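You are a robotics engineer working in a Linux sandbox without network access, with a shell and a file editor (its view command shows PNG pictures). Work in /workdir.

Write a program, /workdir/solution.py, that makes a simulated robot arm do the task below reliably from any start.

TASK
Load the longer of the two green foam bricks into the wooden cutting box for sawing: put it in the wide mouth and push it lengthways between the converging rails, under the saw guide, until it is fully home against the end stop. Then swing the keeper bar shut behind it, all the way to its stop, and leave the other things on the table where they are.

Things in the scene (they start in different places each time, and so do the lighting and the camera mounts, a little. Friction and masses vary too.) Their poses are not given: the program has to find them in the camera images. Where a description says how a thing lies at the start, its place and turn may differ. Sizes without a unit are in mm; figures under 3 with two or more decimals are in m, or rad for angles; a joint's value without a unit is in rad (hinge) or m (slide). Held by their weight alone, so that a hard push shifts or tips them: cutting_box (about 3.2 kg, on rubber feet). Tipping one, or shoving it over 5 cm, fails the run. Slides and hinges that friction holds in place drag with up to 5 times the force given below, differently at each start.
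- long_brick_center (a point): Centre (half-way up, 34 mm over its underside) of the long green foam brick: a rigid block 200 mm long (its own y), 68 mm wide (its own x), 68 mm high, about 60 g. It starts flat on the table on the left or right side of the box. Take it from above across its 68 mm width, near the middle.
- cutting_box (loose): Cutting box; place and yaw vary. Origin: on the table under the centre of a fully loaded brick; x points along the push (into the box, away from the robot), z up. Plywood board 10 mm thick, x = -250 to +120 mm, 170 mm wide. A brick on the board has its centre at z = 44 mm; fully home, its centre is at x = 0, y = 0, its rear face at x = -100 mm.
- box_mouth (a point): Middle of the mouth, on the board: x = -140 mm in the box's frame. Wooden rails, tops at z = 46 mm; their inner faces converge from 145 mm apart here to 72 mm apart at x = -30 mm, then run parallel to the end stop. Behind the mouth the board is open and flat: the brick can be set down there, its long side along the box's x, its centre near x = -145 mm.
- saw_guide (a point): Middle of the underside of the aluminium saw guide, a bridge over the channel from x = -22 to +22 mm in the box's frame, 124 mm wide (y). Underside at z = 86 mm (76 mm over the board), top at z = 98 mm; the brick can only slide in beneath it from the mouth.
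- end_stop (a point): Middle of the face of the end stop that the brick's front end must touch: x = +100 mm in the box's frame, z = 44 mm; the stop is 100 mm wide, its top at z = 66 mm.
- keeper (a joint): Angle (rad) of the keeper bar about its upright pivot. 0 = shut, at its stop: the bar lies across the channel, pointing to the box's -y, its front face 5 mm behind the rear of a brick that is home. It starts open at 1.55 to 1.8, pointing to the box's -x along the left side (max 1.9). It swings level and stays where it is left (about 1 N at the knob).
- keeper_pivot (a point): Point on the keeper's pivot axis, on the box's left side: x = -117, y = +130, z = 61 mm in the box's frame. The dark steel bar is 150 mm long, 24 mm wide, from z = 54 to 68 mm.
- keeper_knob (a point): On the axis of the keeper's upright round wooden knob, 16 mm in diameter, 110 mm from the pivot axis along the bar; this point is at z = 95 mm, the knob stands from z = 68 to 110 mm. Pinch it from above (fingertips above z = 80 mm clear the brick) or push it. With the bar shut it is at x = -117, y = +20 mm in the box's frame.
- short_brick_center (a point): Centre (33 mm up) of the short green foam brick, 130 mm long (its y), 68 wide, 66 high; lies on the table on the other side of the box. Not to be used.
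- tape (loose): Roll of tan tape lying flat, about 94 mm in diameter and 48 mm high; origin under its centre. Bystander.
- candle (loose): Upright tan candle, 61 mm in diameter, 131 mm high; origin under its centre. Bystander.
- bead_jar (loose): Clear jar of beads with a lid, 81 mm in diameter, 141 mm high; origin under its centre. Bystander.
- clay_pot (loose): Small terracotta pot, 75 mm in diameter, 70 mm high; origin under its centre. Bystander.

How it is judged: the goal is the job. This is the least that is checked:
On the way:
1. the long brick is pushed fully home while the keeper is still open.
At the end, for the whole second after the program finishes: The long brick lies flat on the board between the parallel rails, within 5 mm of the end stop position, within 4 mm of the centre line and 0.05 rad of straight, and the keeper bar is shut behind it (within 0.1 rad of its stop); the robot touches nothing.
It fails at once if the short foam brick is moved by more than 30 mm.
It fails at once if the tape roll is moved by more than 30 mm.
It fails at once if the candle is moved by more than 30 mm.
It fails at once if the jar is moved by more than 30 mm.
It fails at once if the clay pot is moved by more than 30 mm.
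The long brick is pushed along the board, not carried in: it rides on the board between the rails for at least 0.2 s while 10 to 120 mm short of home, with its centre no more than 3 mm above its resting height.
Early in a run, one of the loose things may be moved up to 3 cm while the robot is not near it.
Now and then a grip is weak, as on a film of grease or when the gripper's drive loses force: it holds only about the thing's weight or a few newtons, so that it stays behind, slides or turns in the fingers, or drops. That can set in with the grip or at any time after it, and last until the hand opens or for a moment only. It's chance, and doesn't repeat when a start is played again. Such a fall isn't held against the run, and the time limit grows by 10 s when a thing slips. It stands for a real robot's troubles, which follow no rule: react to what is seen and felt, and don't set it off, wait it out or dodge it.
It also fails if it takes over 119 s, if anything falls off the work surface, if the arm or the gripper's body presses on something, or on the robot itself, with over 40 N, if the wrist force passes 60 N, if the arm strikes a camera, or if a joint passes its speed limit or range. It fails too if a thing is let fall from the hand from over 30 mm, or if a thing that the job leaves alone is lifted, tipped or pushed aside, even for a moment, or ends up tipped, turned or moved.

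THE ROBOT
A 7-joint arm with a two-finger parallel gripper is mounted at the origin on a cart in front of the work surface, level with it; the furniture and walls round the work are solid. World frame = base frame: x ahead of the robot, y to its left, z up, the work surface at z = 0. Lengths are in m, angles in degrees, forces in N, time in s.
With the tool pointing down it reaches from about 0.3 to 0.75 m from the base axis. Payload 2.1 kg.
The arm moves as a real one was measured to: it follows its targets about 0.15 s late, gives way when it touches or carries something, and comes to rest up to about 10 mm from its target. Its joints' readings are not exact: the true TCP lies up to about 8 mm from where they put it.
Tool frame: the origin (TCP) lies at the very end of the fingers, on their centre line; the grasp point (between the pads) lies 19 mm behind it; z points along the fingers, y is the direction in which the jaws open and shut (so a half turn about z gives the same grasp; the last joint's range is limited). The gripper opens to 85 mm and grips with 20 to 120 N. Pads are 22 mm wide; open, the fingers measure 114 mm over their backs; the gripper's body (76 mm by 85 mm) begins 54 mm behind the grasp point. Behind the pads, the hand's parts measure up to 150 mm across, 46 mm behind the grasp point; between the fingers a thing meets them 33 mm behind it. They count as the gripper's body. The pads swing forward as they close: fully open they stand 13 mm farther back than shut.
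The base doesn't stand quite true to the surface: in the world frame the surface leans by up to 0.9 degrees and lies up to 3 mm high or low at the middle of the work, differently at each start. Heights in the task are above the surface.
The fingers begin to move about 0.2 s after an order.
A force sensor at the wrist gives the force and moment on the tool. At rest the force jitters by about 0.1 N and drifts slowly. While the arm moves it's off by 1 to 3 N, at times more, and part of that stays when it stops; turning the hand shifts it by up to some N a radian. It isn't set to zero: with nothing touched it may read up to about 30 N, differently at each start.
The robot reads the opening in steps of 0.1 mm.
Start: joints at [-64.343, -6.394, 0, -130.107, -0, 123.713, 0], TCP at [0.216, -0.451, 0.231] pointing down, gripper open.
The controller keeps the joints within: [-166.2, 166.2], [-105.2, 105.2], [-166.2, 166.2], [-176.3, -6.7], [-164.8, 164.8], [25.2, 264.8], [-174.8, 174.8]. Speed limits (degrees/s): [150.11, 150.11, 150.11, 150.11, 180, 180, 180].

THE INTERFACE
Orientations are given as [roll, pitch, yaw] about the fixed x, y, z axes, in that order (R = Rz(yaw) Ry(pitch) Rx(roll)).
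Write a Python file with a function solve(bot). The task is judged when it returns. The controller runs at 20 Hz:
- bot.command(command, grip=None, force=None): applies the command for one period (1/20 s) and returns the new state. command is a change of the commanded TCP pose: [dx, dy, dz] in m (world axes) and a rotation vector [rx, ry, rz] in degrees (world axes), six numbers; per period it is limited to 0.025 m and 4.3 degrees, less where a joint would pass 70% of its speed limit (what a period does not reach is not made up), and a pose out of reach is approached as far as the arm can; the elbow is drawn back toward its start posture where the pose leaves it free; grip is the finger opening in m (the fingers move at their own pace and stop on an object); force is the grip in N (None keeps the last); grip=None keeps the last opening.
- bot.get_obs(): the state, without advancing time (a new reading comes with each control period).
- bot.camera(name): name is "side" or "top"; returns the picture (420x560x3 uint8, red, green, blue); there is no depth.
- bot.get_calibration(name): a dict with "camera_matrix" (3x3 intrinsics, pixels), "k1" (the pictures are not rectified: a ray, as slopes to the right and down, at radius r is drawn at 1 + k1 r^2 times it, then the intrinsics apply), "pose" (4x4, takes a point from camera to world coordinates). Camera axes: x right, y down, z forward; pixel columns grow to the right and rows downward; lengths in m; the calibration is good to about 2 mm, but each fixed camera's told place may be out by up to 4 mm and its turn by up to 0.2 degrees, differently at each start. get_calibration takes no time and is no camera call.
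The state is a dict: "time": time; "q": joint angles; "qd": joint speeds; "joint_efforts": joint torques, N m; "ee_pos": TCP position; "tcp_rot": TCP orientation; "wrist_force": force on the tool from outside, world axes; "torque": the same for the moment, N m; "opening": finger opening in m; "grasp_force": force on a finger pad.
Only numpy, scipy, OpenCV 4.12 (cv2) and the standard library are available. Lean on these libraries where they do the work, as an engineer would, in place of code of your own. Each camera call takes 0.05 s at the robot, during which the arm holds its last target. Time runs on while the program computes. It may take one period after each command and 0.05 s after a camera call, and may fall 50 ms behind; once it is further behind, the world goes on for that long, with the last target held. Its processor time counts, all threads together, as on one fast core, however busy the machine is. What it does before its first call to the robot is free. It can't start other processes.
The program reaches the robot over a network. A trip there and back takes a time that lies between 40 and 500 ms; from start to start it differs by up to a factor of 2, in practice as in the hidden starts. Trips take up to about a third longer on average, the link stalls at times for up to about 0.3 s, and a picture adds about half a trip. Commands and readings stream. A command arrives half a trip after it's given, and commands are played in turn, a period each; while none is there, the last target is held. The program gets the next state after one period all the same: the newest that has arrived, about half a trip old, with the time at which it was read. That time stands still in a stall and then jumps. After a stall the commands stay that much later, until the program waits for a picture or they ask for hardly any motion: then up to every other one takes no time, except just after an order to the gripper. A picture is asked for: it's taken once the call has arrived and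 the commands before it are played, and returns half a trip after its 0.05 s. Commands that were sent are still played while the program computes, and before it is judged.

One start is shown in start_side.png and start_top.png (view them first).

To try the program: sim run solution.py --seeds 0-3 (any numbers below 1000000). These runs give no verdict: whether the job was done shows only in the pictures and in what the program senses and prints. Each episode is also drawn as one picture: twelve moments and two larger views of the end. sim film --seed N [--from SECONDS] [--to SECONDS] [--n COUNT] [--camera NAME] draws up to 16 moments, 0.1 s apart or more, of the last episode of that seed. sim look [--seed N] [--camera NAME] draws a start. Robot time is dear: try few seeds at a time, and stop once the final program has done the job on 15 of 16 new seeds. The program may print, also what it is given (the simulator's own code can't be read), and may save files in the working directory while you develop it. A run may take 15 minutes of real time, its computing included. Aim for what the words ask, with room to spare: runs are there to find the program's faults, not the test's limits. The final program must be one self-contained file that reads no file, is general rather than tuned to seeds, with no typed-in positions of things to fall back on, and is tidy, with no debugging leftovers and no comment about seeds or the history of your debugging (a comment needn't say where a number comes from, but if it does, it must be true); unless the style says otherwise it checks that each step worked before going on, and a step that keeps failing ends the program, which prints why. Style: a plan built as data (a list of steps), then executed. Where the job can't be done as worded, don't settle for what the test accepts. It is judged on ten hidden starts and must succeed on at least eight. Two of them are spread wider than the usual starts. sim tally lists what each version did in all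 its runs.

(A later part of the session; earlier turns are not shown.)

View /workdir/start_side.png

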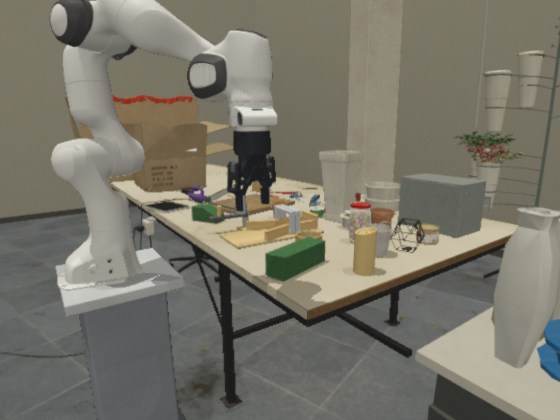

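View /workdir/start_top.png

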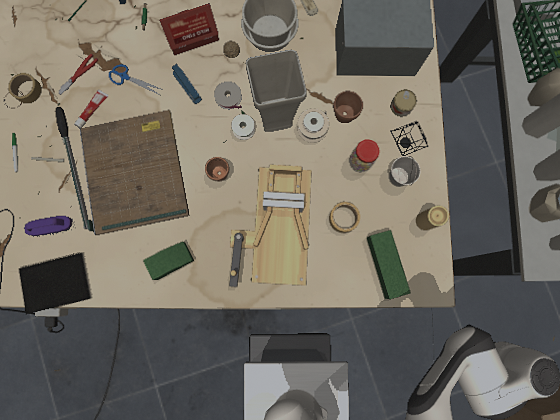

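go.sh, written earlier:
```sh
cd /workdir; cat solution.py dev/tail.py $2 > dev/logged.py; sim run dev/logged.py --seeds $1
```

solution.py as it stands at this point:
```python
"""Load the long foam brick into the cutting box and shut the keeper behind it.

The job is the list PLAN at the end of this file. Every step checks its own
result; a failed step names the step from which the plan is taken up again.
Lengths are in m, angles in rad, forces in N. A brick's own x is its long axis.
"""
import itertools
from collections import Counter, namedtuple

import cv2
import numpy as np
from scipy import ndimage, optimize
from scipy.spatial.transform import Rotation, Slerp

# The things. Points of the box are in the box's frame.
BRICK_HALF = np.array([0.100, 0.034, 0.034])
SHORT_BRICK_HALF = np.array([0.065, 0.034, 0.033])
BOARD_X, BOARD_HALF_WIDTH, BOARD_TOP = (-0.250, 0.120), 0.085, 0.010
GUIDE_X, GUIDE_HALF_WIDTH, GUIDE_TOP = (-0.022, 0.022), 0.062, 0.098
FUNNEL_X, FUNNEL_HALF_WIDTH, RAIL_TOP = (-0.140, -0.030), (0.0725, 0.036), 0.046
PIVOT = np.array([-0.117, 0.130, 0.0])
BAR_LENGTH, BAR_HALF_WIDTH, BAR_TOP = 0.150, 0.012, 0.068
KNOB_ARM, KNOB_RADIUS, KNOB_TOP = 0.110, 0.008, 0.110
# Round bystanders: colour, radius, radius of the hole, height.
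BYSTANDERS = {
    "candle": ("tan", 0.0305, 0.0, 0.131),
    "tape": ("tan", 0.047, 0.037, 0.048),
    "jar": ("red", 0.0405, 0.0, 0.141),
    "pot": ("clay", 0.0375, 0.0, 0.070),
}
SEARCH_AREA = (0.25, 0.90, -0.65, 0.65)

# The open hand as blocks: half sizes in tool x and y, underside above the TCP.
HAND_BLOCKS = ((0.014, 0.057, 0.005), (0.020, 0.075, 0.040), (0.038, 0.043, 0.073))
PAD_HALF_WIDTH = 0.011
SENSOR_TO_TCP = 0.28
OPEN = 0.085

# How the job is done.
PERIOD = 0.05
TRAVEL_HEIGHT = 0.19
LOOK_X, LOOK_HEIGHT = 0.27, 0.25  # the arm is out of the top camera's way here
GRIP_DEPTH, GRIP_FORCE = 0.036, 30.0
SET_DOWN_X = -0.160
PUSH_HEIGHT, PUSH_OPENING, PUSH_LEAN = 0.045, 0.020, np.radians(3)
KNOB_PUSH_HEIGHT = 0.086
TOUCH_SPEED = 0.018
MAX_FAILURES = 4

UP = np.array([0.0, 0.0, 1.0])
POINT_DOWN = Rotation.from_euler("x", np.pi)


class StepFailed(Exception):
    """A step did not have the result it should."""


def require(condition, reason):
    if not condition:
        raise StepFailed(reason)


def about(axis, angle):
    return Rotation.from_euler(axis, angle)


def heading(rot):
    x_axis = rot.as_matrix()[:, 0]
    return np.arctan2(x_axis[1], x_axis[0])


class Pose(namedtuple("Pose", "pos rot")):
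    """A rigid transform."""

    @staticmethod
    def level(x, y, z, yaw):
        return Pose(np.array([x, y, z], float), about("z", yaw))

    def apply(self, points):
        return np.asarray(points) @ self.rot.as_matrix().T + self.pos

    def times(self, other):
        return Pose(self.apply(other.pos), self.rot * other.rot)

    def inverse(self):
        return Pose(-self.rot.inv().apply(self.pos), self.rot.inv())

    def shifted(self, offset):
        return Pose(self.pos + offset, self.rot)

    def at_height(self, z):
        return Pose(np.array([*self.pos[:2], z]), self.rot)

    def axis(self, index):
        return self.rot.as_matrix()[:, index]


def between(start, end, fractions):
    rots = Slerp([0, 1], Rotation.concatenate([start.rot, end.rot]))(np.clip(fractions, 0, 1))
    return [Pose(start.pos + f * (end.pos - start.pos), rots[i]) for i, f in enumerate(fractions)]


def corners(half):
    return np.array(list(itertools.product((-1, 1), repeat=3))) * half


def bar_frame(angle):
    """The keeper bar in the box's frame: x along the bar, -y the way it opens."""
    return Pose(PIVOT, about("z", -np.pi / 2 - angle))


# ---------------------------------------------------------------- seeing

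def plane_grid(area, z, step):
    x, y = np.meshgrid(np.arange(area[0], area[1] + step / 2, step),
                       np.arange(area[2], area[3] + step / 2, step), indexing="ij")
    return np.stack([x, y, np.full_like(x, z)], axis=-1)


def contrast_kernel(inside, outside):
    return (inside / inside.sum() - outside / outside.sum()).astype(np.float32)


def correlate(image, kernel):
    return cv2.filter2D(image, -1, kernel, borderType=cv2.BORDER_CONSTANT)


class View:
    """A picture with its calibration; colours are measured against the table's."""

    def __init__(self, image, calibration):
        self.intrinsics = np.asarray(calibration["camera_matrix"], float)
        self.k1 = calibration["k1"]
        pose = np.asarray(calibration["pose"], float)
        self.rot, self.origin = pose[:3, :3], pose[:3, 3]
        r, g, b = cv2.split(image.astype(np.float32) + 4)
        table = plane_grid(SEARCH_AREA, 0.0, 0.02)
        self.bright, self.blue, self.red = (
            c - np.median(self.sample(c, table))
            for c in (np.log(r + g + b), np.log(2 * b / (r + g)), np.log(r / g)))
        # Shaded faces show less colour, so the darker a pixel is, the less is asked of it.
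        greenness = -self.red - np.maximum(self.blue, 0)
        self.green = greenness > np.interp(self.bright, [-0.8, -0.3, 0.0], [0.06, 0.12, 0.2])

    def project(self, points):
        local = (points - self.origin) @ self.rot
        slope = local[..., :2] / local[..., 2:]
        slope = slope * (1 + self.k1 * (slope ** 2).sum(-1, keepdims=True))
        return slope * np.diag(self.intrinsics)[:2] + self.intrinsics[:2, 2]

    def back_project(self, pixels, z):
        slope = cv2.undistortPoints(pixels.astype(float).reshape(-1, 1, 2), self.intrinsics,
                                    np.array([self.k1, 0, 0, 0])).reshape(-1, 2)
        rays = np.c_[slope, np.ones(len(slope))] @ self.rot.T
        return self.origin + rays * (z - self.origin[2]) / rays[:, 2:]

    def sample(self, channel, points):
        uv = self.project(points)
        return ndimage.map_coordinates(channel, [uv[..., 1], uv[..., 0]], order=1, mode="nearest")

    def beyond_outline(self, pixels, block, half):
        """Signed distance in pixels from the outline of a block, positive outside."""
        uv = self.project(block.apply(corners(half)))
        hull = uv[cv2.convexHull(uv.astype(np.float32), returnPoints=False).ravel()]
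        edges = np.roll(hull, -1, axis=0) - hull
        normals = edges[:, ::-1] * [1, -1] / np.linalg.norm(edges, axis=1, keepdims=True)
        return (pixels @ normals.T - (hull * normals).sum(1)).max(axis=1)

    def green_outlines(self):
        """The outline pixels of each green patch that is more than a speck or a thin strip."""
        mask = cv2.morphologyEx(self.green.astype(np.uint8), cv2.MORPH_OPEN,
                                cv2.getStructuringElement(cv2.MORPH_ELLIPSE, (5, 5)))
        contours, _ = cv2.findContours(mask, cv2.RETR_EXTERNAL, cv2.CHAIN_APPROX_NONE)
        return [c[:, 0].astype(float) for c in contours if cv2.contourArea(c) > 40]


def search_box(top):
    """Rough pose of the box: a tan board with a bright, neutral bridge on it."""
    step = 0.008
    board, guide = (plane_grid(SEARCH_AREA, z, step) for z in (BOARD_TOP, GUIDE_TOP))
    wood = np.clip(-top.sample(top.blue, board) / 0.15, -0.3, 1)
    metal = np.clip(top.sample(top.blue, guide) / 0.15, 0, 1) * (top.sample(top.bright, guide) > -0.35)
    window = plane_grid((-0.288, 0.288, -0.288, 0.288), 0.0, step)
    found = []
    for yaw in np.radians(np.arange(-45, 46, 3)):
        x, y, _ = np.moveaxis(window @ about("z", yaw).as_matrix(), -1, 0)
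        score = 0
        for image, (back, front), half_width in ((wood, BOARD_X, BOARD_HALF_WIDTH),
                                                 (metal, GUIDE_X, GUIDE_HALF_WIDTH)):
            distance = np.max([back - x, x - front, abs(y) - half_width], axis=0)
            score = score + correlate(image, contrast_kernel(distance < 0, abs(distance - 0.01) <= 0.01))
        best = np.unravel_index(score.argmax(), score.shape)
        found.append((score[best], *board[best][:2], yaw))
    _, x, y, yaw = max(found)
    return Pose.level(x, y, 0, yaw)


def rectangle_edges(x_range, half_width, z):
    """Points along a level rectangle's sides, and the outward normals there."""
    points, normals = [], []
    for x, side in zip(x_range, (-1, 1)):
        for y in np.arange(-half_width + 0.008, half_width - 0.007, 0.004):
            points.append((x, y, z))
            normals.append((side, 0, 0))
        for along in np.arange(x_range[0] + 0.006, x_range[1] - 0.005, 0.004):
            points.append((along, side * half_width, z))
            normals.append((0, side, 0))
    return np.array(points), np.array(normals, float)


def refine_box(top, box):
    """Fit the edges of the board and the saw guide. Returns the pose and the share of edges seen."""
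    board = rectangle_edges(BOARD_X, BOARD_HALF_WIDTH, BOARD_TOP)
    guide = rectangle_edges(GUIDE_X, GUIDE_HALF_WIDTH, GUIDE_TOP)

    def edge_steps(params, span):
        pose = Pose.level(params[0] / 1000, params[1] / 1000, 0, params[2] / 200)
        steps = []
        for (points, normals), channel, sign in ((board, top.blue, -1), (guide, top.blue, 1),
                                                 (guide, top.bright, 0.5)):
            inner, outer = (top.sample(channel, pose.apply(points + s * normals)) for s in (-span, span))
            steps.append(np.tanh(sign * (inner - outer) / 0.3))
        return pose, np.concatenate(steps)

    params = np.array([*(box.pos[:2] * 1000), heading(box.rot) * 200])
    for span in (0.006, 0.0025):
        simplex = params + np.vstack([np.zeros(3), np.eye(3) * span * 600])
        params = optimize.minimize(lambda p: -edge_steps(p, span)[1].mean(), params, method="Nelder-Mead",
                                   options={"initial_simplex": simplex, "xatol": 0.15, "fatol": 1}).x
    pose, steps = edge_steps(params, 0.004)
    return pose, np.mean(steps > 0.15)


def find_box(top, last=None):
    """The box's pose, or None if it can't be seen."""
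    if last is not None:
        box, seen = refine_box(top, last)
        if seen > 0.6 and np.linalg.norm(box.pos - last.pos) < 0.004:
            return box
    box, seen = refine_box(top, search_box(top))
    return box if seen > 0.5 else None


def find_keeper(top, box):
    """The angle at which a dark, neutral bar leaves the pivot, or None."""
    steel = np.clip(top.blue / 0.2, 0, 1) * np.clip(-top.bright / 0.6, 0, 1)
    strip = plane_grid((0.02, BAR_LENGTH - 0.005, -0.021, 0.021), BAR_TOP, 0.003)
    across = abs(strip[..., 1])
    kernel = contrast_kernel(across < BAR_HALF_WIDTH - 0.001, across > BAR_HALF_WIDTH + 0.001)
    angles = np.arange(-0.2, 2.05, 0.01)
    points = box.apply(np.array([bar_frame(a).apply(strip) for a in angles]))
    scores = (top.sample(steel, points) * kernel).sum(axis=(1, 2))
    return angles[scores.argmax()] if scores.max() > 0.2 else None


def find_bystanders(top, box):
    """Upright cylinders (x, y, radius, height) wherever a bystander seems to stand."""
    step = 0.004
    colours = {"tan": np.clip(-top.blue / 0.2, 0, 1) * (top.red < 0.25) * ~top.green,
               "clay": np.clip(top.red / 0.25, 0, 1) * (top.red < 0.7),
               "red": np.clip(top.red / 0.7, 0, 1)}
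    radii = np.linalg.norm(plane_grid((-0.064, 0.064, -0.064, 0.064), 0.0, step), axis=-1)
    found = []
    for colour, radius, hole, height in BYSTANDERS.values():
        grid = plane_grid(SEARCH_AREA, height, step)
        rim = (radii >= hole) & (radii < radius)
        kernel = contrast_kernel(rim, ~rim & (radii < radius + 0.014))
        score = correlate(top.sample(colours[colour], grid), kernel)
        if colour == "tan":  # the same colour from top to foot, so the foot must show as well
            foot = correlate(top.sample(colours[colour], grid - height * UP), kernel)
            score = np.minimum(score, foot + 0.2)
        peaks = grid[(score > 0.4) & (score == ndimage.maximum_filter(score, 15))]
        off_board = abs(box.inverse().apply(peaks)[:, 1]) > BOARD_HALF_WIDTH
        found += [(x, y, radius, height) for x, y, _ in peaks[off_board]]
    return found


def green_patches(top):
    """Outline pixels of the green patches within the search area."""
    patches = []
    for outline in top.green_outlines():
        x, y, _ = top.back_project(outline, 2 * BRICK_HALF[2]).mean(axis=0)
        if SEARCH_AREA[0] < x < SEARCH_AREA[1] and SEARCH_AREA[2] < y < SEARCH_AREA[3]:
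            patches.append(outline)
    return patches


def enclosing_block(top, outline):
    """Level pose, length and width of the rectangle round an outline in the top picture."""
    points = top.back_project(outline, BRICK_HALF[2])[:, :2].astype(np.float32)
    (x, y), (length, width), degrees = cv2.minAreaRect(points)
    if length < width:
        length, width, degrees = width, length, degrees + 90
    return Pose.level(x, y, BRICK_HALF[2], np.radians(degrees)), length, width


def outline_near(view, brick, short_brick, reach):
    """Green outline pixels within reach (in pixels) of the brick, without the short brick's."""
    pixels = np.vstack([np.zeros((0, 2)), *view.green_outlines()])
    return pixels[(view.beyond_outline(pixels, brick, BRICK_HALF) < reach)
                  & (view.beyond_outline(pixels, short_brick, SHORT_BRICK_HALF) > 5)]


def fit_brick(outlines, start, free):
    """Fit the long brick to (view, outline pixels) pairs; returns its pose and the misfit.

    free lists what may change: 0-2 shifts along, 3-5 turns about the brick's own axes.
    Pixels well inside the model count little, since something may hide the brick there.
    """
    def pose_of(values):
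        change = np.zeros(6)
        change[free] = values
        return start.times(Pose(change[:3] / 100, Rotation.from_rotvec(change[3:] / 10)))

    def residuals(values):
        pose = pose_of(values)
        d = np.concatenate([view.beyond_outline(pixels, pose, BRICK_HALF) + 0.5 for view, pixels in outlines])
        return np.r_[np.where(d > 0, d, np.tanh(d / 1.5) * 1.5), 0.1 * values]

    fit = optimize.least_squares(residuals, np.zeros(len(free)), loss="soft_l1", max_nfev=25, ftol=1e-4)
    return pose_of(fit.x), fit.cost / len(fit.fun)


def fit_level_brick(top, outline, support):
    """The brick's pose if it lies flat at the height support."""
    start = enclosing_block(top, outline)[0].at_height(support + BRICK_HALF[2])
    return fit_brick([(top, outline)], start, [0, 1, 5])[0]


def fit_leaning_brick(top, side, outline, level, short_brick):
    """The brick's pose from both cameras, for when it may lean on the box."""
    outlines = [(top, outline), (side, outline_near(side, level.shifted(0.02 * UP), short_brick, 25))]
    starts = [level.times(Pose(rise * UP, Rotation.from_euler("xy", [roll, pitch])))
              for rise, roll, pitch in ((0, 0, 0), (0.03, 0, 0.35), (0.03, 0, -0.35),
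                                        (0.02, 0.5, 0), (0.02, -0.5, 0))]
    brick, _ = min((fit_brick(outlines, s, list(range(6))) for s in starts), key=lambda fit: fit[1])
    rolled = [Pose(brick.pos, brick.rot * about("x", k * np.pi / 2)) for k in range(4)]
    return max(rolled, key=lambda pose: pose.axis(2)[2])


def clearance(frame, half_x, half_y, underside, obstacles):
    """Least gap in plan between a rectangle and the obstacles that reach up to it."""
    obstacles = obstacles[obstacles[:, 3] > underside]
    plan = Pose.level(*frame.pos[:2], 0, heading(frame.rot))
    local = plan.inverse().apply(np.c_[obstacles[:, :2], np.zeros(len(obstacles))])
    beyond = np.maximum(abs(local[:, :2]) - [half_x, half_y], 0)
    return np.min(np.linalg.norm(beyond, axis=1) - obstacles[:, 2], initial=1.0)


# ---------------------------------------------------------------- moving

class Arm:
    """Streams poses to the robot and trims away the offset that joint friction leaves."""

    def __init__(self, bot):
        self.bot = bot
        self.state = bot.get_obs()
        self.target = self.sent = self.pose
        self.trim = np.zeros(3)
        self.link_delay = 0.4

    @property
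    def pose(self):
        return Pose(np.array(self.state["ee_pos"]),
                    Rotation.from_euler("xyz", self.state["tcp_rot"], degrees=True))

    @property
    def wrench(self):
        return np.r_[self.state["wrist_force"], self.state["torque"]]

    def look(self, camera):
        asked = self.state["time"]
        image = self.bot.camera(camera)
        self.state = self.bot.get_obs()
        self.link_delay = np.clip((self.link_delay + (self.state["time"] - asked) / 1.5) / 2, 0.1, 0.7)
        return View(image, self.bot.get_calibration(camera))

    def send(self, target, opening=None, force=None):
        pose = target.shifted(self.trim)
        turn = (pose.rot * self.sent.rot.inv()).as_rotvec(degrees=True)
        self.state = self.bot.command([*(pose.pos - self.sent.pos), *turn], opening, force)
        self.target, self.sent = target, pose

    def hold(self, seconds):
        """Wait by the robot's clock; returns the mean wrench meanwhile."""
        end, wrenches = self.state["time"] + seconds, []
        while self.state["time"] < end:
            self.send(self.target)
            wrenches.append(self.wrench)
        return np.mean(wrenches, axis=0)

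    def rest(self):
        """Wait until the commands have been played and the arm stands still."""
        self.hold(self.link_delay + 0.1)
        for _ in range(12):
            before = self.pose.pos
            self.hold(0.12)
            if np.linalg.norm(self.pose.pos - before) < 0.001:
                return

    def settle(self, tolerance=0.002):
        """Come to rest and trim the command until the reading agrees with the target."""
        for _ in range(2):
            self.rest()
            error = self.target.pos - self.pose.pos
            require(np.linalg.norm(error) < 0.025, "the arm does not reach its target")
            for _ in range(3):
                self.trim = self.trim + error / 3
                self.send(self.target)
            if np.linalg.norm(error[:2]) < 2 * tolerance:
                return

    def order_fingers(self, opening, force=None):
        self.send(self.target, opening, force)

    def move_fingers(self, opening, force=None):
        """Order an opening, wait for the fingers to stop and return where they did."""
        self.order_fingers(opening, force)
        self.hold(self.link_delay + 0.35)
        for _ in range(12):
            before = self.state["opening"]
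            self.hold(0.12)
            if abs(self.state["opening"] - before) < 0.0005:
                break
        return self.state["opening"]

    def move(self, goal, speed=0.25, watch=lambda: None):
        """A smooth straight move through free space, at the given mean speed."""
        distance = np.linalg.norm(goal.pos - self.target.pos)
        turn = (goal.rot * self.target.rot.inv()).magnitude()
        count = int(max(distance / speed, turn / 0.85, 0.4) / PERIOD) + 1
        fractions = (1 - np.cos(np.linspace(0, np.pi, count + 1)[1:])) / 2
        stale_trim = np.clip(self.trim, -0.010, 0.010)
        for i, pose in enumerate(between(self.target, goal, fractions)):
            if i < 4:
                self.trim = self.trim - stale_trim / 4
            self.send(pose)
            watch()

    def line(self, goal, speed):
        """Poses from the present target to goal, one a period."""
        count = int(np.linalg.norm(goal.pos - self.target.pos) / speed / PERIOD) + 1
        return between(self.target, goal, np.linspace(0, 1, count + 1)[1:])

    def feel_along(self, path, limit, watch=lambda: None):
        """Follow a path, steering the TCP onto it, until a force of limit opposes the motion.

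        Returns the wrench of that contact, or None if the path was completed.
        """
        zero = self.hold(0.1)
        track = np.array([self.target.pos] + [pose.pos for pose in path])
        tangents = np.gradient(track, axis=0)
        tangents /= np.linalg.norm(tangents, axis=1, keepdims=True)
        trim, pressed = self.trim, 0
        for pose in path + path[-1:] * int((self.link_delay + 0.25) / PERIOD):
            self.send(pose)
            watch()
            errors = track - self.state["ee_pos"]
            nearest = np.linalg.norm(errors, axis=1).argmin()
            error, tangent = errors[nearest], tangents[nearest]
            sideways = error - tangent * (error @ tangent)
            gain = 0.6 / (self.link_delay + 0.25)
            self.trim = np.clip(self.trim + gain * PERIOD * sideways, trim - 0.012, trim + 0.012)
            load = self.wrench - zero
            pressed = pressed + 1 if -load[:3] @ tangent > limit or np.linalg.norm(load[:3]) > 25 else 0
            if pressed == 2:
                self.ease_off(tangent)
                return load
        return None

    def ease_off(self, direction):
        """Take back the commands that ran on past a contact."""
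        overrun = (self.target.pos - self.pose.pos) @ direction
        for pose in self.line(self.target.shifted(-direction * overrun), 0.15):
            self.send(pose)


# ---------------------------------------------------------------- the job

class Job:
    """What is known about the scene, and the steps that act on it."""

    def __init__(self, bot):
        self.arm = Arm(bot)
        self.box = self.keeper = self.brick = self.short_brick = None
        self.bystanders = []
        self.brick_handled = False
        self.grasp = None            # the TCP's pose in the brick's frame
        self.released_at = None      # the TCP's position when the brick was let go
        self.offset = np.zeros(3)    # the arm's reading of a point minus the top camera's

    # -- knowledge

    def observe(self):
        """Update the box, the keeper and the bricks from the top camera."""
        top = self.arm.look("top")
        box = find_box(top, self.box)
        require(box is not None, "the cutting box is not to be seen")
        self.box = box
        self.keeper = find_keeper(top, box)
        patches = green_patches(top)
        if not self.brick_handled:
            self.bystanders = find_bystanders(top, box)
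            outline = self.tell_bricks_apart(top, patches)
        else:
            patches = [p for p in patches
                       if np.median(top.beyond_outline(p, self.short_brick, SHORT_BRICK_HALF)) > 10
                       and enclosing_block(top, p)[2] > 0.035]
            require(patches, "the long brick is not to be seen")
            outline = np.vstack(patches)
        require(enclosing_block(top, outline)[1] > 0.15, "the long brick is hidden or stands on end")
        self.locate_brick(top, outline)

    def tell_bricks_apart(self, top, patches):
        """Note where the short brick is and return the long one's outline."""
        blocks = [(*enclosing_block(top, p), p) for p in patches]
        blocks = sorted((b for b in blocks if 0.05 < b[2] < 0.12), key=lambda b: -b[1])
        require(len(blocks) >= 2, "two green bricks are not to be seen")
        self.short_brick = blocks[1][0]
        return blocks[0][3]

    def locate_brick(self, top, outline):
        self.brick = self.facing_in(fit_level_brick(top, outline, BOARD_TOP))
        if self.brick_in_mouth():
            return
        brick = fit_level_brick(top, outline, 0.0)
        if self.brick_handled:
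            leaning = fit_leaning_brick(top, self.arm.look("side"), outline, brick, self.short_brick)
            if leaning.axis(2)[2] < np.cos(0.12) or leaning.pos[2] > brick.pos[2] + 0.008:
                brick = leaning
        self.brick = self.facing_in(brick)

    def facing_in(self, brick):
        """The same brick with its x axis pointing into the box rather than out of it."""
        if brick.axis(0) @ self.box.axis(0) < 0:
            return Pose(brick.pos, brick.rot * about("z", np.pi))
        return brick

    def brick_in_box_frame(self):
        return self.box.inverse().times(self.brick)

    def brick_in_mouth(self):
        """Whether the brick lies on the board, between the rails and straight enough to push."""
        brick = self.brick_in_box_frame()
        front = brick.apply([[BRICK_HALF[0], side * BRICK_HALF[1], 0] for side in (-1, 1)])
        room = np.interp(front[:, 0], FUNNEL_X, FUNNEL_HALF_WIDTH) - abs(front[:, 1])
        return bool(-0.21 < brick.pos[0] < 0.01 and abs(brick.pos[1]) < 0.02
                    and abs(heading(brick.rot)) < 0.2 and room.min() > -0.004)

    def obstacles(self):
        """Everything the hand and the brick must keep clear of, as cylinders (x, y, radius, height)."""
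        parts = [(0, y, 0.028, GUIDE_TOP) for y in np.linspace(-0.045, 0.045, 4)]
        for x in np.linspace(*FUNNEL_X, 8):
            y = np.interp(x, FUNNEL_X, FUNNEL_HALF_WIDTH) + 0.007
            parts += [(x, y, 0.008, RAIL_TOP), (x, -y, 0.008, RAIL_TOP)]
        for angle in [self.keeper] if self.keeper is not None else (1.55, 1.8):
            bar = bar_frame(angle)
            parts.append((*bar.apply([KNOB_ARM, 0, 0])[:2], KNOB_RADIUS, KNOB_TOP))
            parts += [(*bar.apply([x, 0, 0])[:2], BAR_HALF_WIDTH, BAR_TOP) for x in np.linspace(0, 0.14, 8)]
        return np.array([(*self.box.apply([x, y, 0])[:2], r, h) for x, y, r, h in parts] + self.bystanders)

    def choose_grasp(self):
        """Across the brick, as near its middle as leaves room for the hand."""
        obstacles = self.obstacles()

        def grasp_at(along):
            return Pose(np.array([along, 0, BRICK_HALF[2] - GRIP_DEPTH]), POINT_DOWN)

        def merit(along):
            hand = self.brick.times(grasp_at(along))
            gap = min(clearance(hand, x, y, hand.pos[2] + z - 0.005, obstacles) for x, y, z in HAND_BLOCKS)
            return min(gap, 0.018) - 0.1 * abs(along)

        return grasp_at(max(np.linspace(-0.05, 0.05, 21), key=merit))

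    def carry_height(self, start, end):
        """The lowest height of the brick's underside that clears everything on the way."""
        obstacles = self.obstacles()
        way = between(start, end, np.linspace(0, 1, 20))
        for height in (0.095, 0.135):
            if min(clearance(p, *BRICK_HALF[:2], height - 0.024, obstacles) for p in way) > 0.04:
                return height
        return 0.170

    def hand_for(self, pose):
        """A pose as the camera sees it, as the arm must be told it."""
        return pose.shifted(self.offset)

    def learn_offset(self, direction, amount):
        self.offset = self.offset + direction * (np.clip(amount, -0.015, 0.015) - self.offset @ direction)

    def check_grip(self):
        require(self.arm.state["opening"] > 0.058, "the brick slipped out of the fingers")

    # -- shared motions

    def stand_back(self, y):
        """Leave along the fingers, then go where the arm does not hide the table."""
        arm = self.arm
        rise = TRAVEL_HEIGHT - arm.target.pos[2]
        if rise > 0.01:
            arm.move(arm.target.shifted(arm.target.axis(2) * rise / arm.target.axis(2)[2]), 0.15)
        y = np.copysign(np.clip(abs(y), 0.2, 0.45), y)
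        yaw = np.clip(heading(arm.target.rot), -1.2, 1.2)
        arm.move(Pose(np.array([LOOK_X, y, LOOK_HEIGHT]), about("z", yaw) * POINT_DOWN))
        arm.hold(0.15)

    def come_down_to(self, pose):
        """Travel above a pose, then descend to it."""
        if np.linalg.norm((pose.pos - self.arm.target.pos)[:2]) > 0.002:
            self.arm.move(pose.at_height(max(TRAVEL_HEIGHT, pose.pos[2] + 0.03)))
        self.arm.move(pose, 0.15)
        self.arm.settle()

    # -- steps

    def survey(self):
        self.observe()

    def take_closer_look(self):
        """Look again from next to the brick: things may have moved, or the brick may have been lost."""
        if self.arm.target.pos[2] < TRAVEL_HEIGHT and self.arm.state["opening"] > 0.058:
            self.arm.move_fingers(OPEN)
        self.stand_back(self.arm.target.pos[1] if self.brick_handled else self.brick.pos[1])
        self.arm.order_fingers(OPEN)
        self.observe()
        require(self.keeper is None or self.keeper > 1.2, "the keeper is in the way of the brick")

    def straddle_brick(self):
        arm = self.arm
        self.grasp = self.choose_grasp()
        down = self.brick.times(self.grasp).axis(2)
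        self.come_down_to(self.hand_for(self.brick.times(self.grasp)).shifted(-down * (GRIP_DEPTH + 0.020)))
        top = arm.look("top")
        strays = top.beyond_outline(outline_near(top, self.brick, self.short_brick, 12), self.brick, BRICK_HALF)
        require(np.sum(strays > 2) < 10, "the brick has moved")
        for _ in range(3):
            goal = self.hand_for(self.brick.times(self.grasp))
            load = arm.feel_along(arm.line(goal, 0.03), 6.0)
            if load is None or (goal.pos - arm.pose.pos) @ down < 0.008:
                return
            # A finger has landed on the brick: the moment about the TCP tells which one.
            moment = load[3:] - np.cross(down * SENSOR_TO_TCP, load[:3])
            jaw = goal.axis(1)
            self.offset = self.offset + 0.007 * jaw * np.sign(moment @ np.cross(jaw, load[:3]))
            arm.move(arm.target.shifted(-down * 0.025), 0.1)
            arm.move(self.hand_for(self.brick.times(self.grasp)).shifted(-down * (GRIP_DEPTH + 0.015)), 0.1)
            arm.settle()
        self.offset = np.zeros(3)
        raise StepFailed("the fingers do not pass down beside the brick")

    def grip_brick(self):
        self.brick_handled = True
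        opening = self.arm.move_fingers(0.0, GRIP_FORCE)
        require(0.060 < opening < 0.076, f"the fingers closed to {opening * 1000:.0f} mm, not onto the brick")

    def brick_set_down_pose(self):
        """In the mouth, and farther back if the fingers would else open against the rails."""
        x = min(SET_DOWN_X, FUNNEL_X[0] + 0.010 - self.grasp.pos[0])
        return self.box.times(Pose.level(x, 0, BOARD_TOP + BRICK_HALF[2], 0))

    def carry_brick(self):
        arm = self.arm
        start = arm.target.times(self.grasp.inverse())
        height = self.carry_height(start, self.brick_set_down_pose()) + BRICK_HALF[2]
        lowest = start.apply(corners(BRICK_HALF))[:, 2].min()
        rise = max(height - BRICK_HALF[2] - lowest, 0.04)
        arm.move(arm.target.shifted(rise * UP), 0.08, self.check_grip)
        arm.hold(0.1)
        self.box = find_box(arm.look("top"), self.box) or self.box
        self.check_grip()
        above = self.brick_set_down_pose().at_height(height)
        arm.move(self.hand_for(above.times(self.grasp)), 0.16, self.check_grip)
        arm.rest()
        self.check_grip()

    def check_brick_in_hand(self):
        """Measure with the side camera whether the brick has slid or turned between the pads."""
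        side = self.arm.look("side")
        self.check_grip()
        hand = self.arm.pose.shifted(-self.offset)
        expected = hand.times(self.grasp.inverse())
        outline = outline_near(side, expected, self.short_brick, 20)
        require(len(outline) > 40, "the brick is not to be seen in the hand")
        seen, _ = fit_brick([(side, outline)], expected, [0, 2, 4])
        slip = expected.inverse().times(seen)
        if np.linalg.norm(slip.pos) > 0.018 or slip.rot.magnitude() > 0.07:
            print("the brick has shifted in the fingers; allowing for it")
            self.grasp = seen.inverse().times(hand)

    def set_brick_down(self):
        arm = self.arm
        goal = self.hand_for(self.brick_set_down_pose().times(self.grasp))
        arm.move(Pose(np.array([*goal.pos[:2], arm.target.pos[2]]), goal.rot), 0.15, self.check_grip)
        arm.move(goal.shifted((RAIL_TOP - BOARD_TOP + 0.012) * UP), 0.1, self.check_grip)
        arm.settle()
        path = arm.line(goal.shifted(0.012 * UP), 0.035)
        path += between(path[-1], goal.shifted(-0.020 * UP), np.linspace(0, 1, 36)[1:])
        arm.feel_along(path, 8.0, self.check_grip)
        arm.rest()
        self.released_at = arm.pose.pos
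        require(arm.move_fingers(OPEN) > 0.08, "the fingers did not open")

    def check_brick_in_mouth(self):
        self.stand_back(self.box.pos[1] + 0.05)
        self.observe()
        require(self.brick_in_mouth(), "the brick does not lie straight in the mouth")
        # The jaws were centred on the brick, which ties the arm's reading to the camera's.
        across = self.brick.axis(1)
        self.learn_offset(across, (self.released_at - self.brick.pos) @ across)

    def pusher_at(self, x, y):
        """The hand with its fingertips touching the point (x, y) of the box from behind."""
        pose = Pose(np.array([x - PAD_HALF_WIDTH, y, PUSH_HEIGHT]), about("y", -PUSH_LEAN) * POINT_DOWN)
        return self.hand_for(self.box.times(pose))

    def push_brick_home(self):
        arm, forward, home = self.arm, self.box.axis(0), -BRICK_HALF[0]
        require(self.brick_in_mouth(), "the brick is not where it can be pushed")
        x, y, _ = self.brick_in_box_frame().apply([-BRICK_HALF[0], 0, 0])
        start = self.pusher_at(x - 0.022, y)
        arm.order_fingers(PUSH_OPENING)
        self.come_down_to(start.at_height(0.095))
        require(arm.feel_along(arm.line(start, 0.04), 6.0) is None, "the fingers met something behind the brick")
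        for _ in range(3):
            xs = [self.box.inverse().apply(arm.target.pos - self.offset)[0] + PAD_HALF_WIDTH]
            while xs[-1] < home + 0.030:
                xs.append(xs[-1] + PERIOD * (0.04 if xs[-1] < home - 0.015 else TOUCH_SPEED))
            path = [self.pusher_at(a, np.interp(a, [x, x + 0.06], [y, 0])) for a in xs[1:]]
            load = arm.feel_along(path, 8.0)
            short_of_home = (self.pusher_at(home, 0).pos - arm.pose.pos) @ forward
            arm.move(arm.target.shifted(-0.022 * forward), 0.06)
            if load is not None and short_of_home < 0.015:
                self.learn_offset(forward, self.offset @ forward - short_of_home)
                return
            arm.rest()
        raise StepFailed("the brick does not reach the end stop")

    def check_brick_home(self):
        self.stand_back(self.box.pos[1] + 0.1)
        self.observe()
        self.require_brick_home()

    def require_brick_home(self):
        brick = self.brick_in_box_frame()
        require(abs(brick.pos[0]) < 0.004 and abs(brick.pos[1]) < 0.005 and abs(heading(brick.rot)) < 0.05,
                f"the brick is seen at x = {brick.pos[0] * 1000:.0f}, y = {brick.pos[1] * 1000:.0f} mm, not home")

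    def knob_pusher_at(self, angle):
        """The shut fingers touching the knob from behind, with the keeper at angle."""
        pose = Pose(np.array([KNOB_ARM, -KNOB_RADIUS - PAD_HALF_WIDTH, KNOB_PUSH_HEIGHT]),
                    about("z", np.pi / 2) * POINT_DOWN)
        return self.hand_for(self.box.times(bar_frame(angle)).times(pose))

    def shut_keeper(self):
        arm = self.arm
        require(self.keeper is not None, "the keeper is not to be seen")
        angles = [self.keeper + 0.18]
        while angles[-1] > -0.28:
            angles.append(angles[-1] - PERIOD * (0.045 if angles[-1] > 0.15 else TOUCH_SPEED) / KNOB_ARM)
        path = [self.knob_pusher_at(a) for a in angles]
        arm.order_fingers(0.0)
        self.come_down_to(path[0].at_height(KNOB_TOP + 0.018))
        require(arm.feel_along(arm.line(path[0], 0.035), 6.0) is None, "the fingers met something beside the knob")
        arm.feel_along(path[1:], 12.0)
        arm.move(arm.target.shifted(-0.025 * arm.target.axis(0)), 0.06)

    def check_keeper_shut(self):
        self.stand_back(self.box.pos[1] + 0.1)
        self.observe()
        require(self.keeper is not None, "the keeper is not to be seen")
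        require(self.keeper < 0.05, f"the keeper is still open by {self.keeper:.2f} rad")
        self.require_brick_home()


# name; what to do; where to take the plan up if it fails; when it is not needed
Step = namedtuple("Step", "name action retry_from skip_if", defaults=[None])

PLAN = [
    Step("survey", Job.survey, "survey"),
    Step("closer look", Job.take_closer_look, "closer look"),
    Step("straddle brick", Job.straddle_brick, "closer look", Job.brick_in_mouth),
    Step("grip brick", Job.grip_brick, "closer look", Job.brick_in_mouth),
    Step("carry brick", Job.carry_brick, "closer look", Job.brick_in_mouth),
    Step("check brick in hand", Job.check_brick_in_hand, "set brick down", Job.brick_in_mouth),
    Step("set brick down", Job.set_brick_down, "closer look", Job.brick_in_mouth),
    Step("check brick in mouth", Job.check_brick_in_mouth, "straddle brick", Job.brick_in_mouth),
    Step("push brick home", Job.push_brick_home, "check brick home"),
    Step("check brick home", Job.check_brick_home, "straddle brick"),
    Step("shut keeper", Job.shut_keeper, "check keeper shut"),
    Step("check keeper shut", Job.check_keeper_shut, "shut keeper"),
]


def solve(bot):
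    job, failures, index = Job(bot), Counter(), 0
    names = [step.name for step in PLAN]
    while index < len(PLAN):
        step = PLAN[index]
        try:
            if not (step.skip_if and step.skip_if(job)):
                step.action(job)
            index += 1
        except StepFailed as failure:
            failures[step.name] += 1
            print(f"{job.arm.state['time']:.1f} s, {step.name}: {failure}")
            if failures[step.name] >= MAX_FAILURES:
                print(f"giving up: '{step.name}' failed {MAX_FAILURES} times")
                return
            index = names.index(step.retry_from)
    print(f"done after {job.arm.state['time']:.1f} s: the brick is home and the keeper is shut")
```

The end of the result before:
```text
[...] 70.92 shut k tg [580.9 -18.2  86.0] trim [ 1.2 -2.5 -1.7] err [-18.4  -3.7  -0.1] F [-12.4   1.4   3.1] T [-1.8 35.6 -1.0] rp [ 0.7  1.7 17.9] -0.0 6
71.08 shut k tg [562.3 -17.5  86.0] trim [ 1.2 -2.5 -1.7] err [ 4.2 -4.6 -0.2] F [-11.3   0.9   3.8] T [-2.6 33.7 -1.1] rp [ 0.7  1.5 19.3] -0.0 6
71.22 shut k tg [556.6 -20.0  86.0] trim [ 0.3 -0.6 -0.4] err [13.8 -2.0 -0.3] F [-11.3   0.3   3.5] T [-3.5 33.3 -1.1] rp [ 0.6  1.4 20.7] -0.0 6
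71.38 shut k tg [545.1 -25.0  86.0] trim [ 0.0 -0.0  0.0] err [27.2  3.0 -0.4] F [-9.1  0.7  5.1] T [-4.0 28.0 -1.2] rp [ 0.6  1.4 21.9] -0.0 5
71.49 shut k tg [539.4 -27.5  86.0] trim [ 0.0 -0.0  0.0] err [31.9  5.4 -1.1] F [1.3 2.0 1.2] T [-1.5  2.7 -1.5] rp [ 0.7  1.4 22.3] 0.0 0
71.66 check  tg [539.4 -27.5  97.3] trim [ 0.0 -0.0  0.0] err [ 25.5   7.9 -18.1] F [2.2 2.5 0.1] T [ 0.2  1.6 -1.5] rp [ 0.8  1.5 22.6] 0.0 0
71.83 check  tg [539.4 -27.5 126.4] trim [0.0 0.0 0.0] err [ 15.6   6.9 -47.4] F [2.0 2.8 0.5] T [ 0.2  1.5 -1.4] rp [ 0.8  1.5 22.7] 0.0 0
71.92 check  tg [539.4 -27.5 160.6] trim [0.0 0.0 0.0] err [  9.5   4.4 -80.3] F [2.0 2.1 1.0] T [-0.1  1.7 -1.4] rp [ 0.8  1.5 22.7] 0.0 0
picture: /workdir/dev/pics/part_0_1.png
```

```bash
cd /workdir/dev; python3 - <<'E'
import numpy as np
from scipy.optimize import least_squares
def fk(q,L):
    a=[0,0,0,.0825,-.0825,0,.088];d=[.333,0,.316,0,.384,0,0];al=np.radians([0,-90,90,90,-90,90,90]);T=np.eye(4)
    for i in range(7):
        c,s,ca,sa=np.cos(q[i]),np.sin(q[i]),np.cos(al[i]),np.sin(al[i])
        T=T@np.array([[c,-s,0,a[i]],[s*ca,c*ca,-sa,-sa*d[i]],[s*sa,c*sa,ca,ca*d[i]],[0,0,0,1]])
    return T[:3,3]+T[:3,2]*L,T[:3,2]
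p,_=fk(np.radians([-64.343,-6.394,0,-130.107,0,123.713,0]),0);L=p[2]-.231;print(L)
for z in(.045,.095,.19):
  for r in(.24,.26,.28,.3,.32):
    def f(x):
        p,n=fk([0,x[0],0,x[1],0,x[2],0],L);return [p[0]-r,p[2]-z,n[0]-.052]
    print(z,r,np.degrees(least_squares(f,[0,-2.7,2.7]).x).round(1))
E
```

```text
0.2807150379000518
0.045 0.24 [ -28.  -187.3  162.3]
0.045 0.26 [ -22.9 -183.6  163.8]
0.045 0.28 [ -18.6 -180.1  164.5]
0.045 0.3 [ -14.8 -176.6  164.7]
0.045 0.32 [ -11.5 -173.1  164.6]
0.095 0.24 [ -47.  -186.4  142.4]
0.095 0.26 [ -39.8 -182.9  146.2]
0.095 0.28 [ -33.7 -179.5  148.7]
0.095 0.3 [ -28.6 -176.   150.4]
0.095 0.32 [ -24.  -172.6  151.5]
0.19 0.24 [ -63.7 -177.8  117. ]
0.19 0.26 [ -57.  -175.1  121.2]
0.19 0.28 [ -50.8 -172.4  124.6]
0.19 0.3 [ -45.2 -169.5  127.3]
0.19 0.32 [ -40.  -166.6  129.5]
```

```bash
cd /workdir; python3 - <<'E'
s=open('solution.py').read()
def rep(a,b):
    global s
    assert s.count(a)==1,(s.count(a),a)
    s=s.replace(a,b)
def between(a,b,new):
    global s
    i=s.index(a);j=s.index(b,i);s=s[:i]+new+s[j:]
rep("SENSOR_TO_TCP = 0.28\n","PADS_BEHIND_TCP = 0.019\nSENSOR_TO_TCP = 0.28\nMIN_WRIST_RADIUS = 0.297  # low over the table, the elbow can fold no farther\n")
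rep("TOUCH_SPEED = 0.018\n","STOP_SPEED, STOP_FORCE = 0.012, 3.0  # gentle, because the box slides easily\n")
between("    def settle(","    def order_fingers",'''    def settle(self):
        """Come to rest and trim the command until the reading agrees with the target."""
        for _ in range(2):
            self.rest()
            error = self.target.pos - self.pose.pos
            twist = self.target.rot * self.pose.rot.inv()
            if np.linalg.norm(error) > 0.015 or twist.magnitude() > 0.07:
                # Too much for friction: the controller has dropped part of a move.
                self.target = self.sent = self.pose
                self.trim = np.zeros(3)
                self.move(Pose(self.target.pos + error, twist * self.target.rot), 0.08)
                self.rest()
                error = self.target.pos - self.pose.pos
                require(np.linalg.norm(error) < 0.015, "the arm does not reach its target")
            self.trim = self.trim + error
            self.send(self.target)
            if np.linalg.norm(error[:2]) < 0.004:
                return

''')
between("    def feel_along(","    def ease_off",'''    def feel_along(self, path, limit, ending=(), watch=lambda: None):
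        """Follow a path, steering the TCP onto it, until a force of limit opposes the motion.

        On the ending that follows the path, a rise of STOP_FORCE over the drag so far is enough.
        Returns the wrench of the contact, or None if there was none.
        """
        zero = self.hold(0.1)
        poses = [*path, *ending]
        track = np.array([self.target.pos] + [pose.pos for pose in poses])
        tangents = np.gradient(track, axis=0)
        tangents /= np.linalg.norm(tangents, axis=1, keepdims=True)
        gain = 0.65 / (self.link_delay + 0.25)
        trim, drag, pressed = self.trim, [0.0], 0
        for pose in poses + poses[-1:] * int((self.link_delay + 0.25) / PERIOD):
            self.send(pose)
            watch()
            errors = track - self.state["ee_pos"]
            nearest = np.linalg.norm(errors, axis=1).argmin()
            error, tangent = errors[nearest], tangents[nearest]
            sideways = error - tangent * (error @ tangent)
            self.trim = np.clip(self.trim + gain * PERIOD * sideways, trim - 0.012, trim + 0.012)
            load = self.wrench - zero
            against = -load[:3] @ tangent
            if nearest > len(path):
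                threshold = min(limit, np.median(drag[-12:]) + STOP_FORCE)
            else:
                threshold = limit
                drag.append(against)
            pressed = pressed + 1 if against > threshold or np.linalg.norm(load[:3]) > 25 else 0
            if pressed == 2:
                self.ease_off(tangent)
                return load
        return None

''')
rep("""        self.brick_handled = False
""","""        self.brick_handled = False
        self.in_mouth = False        # whether the brick was last seen ready to be pushed
""")
rep('''        if self.brick_in_mouth():
            return
''','''        self.in_mouth = self.lies_in_mouth()
        if self.in_mouth:
            return
''')
rep("    def brick_in_mouth(self):","    def lies_in_mouth(self):")
rep('require(self.brick_in_mouth(), "the brick does not lie','require(self.in_mouth, "the brick does not lie')
rep('''        require(self.brick_in_mouth(), "the brick is not where it can be pushed")
''','')
rep('''            self.offset = self.offset + 0.007 * jaw * np.sign(moment @ np.cross(jaw, load[:3]))
            arm.move(arm.target.shifted(-down * 0.025), 0.1)
            arm.move(self.hand_for(self.brick.times(self.grasp)).shifted(-down * (GRIP_DEPTH + 0.015)), 0.1)
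            arm.settle()
''','''            print("a finger landed on the brick; moving over")
            self.offset = self.offset + 0.010 * jaw * np.sign(moment @ np.cross(jaw, load[:3]))
            arm.move(arm.target.shifted(-down * 0.04), 0.1)
            arm.move(self.hand_for(self.brick.times(self.grasp)).shifted(-down * (GRIP_DEPTH + 0.025)), 0.1)
            arm.settle()
''')
between("        slip = expected.inverse()","    def set_brick_down",'''        to_pads = Pose(-PADS_BEHIND_TCP * UP, Rotation.identity())
        planned, actual = self.grasp.times(to_pads), seen.inverse().times(hand).times(to_pads)
        # The cameras and the arm disagree by more than a small slide, so only a large one is believed.
        slid = np.linalg.norm(actual.pos - planned.pos) > 0.028
        if slid or (actual.rot * planned.rot.inv()).magnitude() > 0.07:
            print("the brick has shifted in the fingers; allowing for it")
            self.grasp = Pose(actual.pos if slid else planned.pos, actual.rot).times(to_pads.inverse())

''')
between("        path = arm.line(goal.shifted(0.012","        arm.rest()\n        self.released_at",'''        path = arm.line(goal.shifted(0.016 * UP), 0.035)
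        path += between(path[-1], goal.shifted(-0.022 * UP), np.linspace(0, 1, 40)[1:])
        arm.feel_along(path, 6.0, watch=self.check_grip)
''')
between("    def pusher_at","    def check_brick_home",'''    def pusher_at(self, x, y):
        """The hand with its fingertips touching the point (x, y) of the box from behind."""
        tips = np.array([x - PAD_HALF_WIDTH, y, PUSH_HEIGHT])
        spare_reach = np.linalg.norm(self.box.apply(tips)[:2]) - MIN_WRIST_RADIUS
        lean = min(PUSH_LEAN, spare_reach / SENSOR_TO_TCP)
        return self.hand_for(self.box.times(Pose(tips, about("y", -lean) * POINT_DOWN)))

    def push_brick_home(self):
        arm, forward, home = self.arm, self.box.axis(0), -BRICK_HALF[0]
        x, y, _ = self.brick_in_box_frame().apply([-BRICK_HALF[0], 0, 0])
        start = self.pusher_at(x - 0.026, y)
        arm.order_fingers(PUSH_OPENING)
        self.come_down_to(start.at_height(0.100))
        require(arm.feel_along(arm.line(start, 0.04), 6.0) is None, "the fingers met something behind the brick")

        def stroke(begin, end, speed):
            return [self.pusher_at(a, np.interp(a, [x, x + 0.06], [y, 0]))
                    for a in np.arange(begin, end, speed * PERIOD)[1:]]

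        for _ in range(3):
            begin = self.box.inverse().apply(arm.target.pos - self.offset)[0] + PAD_HALF_WIDTH
            slow_from = max(begin, home - 0.012)
            load = arm.feel_along(stroke(begin, slow_from, 0.04), 7.0, stroke(slow_from, home + 0.035, STOP_SPEED))
            short_of_home = (self.pusher_at(home, 0).pos - arm.pose.pos) @ forward
            arm.move(arm.target.shifted(-0.022 * forward), 0.06)
            if load is not None and short_of_home < 0.016:
                self.learn_offset(forward, self.offset @ forward - short_of_home)
                return
            print("the brick sticks between the rails; pushing again")
            arm.rest()
        raise StepFailed("the brick does not reach the end stop")

''')
rep("require(abs(brick.pos[0]) < 0.004 and abs(brick.pos[1]) < 0.005 and abs(heading(brick.rot)) < 0.05,","require(self.in_mouth and brick.pos[0] > -0.003 and abs(heading(brick.rot)) < 0.05,")
between("        angles = [self.keeper + 0.18]","        arm.move(arm.target.shifted(-0.025 * arm",'''
        def swing(begin, end, speed):
            return [self.knob_pusher_at(a) for a in np.arange(begin, end, -speed * PERIOD / KNOB_ARM)[1:]]

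        begin, slow_from = max(self.keeper, 0.0) + 0.2, 0.1
        start = self.knob_pusher_at(begin)
        arm.order_fingers(0.0)
        self.come_down_to(start.at_height(KNOB_TOP + 0.022))
        require(arm.feel_along(arm.line(start, 0.035), 6.0) is None, "the fingers met something beside the knob")
        arm.feel_along(swing(begin, slow_from, 0.045), 10.0, swing(slow_from, -0.3, STOP_SPEED))
''')
s=s.replace("Job.brick_in_mouth)","brick_is_in_mouth)")
rep("# name; what to do;",'''def brick_is_in_mouth(job):
    return job.in_mouth


# name; what to do;''')
rep('Job.check_brick_in_mouth, "straddle brick"','Job.check_brick_in_mouth, "closer look"')
rep('Job.check_brick_home, "straddle brick"','Job.check_brick_home, "closer look"')
open('solution.py','w').write(s)
E
bash dev/go.sh 11-14
```

```text
seed 11: ran (64.65 s, 0.93 s of it while the program computed)
  peaks (forces smoothed over 0.04 s; joint_speed as a share of its limit): {'wrist_N': 15.98, 'joint_speed': 0.49}
  printed:
      0.3 survey box [632.4 -44.5] -8.1 brick/box [-264.4  426.8   34. ] yaw -77.7 tilt 0 keeper 1.58 off [0. 0. 0.]
      5.0 closer look box [632.4 -44.5] -8.0 brick/box [-255.8  407.7   34. ] yaw -77.6 tilt 0 keeper 1.58 off [0. 0. 0.]
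         feel: start err [ 0.1 -1.4 -2.6] end-goal [ 2.9 -1.5 22.3] load [-0.4 -1.6  7.9]
    a finger landed on the brick; moving over
         feel: start err [ 0.5 -0.1 -0. ] end-goal [0.3 0.7 0.9] load None
      15.6 straddle brick 
      16.6 grip brick open 67.4 along 0 link 0.31
      22.1 carry brick 
      22.5 check brick in hand 
         feel: start err [1.1 0.3 1.4] end-goal [ 1.6  0.5 25.8] load [-3.   0.8 11.4]
      29.5 set brick down 
      32.4 check brick in mouth box [632.4 -44.5] -8.0 brick/box [-165.5    0.7   44. ] yaw 0.8 tilt 0 keeper 1.58 off [ 9.9  0.5 -0. ]
         feel: start err [0.9 0.5 0.8] end-goal [-1.1 -3.4  2.3] load None
         feel: start err [-1.1 -3.4  2.3] end-goal [15.5 -2.4 -0.7] load [-4.   0.2  1. ]
      44.7 push brick home 
      47.7 check brick home box [632.7 -44.6] -8.1 brick/box [ 0.9  1.4 44. ] yaw -0.2 tilt 0 keeper 1.58 off [12.2  0.2 -0. ]
         feel: start err [-3.9  0.2 -3.3] end-goal [-0.1 -0.2  4.1] load None
         feel: start err [-0.1 -0.2  4.1] end-goal [ 9.6 -2.8 -0.6] load [-5.8  0.   4.8]
      60.4 shut keeper 
      63.1 check keeper shut box [632.6 -44.5] -8.1 brick/box [ 2.6  1.3 44. ] yaw -0.1 tilt 0 keeper 0.0 off [12.2  0.2 -0. ]
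    done after 63.1 s: the brick is home and the keeper is shut
    /workdir/data/run_24285103.pkl
seed 12: ran (63.27 s, 1.11 s of it while the program computed)
  peaks (forces smoothed over 0.04 s; joint_speed as a share of its limit): {'wrist_N': 15.08, 'joint_speed': 0.42}
  printed:
      0.3 survey box [589.1 129.4] -5.6 brick/box [ -96.5 -571.7   34. ] yaw -11.9 tilt 0 keeper 1.59 off [0. 0. 0.]
      1.9 closer look box [589.  129.4] -5.6 brick/box [ -96.4 -571.7   34. ] yaw -12.0 tilt 0 keeper 1.59 off [0. 0. 0.]
      5.4 straddle brick 
    5.4 s, straddle brick: the brick has moved
      8.5 closer look box [589.  129.5] -5.6 brick/box [ -77.9 -560.7   34. ] yaw -12.1 tilt 0 keeper 1.59 off [0. 0. 0.]
         feel: start err [-0.   0.3 -1.1] end-goal [-1.7  1.3  4.5] load None
      14.0 straddle brick 
      14.9 grip brick open 67.6 along 0 link 0.32
      21.7 carry brick 
      22.2 check brick in hand 
         feel: start err [-0.8 -0.4  1.5] end-goal [ 1.3  0.5 23. ] load [-2.4 -0.6  7.1]
      29.5 set brick down 
      32.2 check brick in mouth box [588.9 129.5] -5.6 brick/box [-156.1    2.8   44. ] yaw 0.2 tilt 0 keeper 1.59 off [-0.2 -1.6  0. ]
         feel: start err [0.1 1.  1.1] end-goal [-1.5  0.1  3.7] load None
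         feel: start err [-1.5  0.1  3.7] end-goal [17.7 -2.4 -0.6] load [-4.2  0.8  1.3]
      44.3 push brick home 
      47.0 check brick home box [589.3 129.4] -5.6 brick/box [ 1.  -0.5 44. ] yaw 0.6 tilt 0 keeper 1.59 off [ 5.6 -2.2  0. ]
         feel: start err [-3.6 -1.2 -3.6] end-goal [-0.3 -0.4  4.7] load None
         feel: start err [-0.3 -0.4  4.7] end-goal [10.4 -3.2  0.4] load [-6.3 -2.3  6.3]
      59.6 shut keeper 
      61.8 check keeper shut box [589.3 129.5] -5.6 brick/box [ 0.7 -0.6 44. ] yaw 0.6 tilt 0 keeper 0.0 off [ 5.6 -2.2  0. ]
    done after 61.8 s: the brick is home and the keeper is shut
    /workdir/data/run_24280730.pkl
seed 13: ran (58.58 s, 1.3 s of it while the program computed)
  peaks (forces smoothed over 0.04 s; joint_speed as a share of its limit): {'wrist_N': 16.25, 'joint_speed': 0.38}
  printed:
      0.3 survey box [697.4   0.7] -4.2 brick/box [-127.6 -405.1   34. ] yaw -85.0 tilt 0 keeper 1.58 off [0. 0. 0.]
      1.9 closer look box [697.4   0.6] -4.2 brick/box [-127.2 -405.2   34. ] yaw -84.7 tilt 0 keeper 1.58 off [0. 0. 0.]
         feel: start err [-0.8 -1.1 -0.9] end-goal [-1.8  1.6  4.9] load None
      7.8 straddle brick 
      8.8 grip brick open 67.3 along -40 link 0.32
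      14.8 carry brick 
      15.5 check brick in hand 
         feel: start err [-1.4 -0.5  1.1] end-goal [ 0.7  0.1 29.1] load [-2.4  0.3  8. ]
      22.9 set brick down 
      25.9 check brick in mouth box [711.9 -19.6] -4.2 brick/box [-157.3    0.2   44. ] yaw -0.5 tilt 0 keeper 1.58 off [-0.1 -0.9  0. ]
         feel: start err [-2.7 -0.9 -2.9] end-goal [-0.7  0.2  4.6] load None
         feel: start err [-0.7  0.2  4.6] end-goal [17.  -1.2 -0.4] load [-3.7  0.6  1.2]
      37.6 push brick home 
      40.9 check brick home box [712.  -19.6] -4.2 brick/box [-0.8  0.9 44. ] yaw 0.3 tilt 0 keeper 1.58 off [ 3.6 -1.2  0. ]
         feel: start err [ 1.8 -0.1  0.5] end-goal [-1.8 -0.5  3.7] load None
         feel: start err [-1.8 -0.5  3.7] end-goal [10.6 -0.9 -0.8] load [-4.5  1.3  2. ]
      54.2 shut keeper 
      57.1 check keeper shut box [712.  -19.7] -4.2 brick/box [ 7.6  1.1 44. ] yaw 0.3 tilt 0 keeper 0.01 off [ 3.6 -1.2  0. ]
    done after 57.1 s: the brick is home and the keeper is shut
    /workdir/data/run_24275473.pkl
seed 14: ran (62.44 s, 1.23 s of it while the program computed)
  peaks (forces smoothed over 0.04 s; joint_speed as a share of its limit): {'wrist_N': 20.89, 'joint_speed': 0.35}
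  printed:
      0.4 survey box [668.5 -12.7] 6.4 brick/box [-189.1  465.8   34. ] yaw -19.4 tilt 0 keeper 1.56 off [0. 0. 0.]
      5.3 closer look box [653.9  -8. ] 6.4 brick/box [-175.8  459.5   34. ] yaw -19.2 tilt 0 keeper 1.56 off [0. 0. 0.]
         feel: start err [ 1.   0.7 -0.1] end-goal [-2.2 -1.6  6.4] load None
      11.9 straddle brick 
      12.8 grip brick open 67.2 along 0 link 0.38
      19.1 carry brick 
      19.8 check brick in hand 
         feel: start err [1.  0.5 1.2] end-goal [-0.3 -0.3 34.3] load [-2.5  0.2  7.1]
      27.3 set brick down 
      30.3 check brick in mouth box [653.9  -7.9] 6.4 brick/box [-157.4    6.5   44. ] yaw 0.5 tilt 0 keeper 1.56 off [ 0.8 -6.6  0. ]
         feel: start err [-3.1  0.2 -2.3] end-goal [-0.2  0.1  4.3] load None
         feel: start err [-0.2  0.1  4.3] end-goal [19.9  2.6 -0.1] load [-4.1 -0.5  2. ]
      42.5 push brick home 
      45.6 check brick home box [654.   -7.9] 6.4 brick/box [ 0.5  1.5 44. ] yaw -0.1 tilt 0 keeper 1.56 off [ 7.4 -5.8  0. ]
         feel: start err [-3.8  0.2 -3. ] end-goal [ 0.  -0.2  4.1] load None
         feel: start err [ 0.  -0.2  4.1] end-goal [10.6 -0.8 -1.2] load [-4.7  0.3  2.1]
      58.0 shut keeper 
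      60.9 check keeper shut box [654.1  -8. ] 6.4 brick/box [ 1.7  1.5 44. ] yaw -0.1 tilt 0 keeper 0.0 off [ 7.4 -5.8  0. ]
    done after 60.9 s: the brick is home and the keeper is shut
    /workdir/data/run_24279147.pkl
seed 11 drawn, picture: /workdir/pics/film_21_11.png
seed 12 drawn, picture: /workdir/pics/film_21_12.png
seed 13 drawn, picture: /workdir/pics/film_21_13.png
seed 14 drawn, picture: /workdir/pics/film_21_14.png
4 run
```

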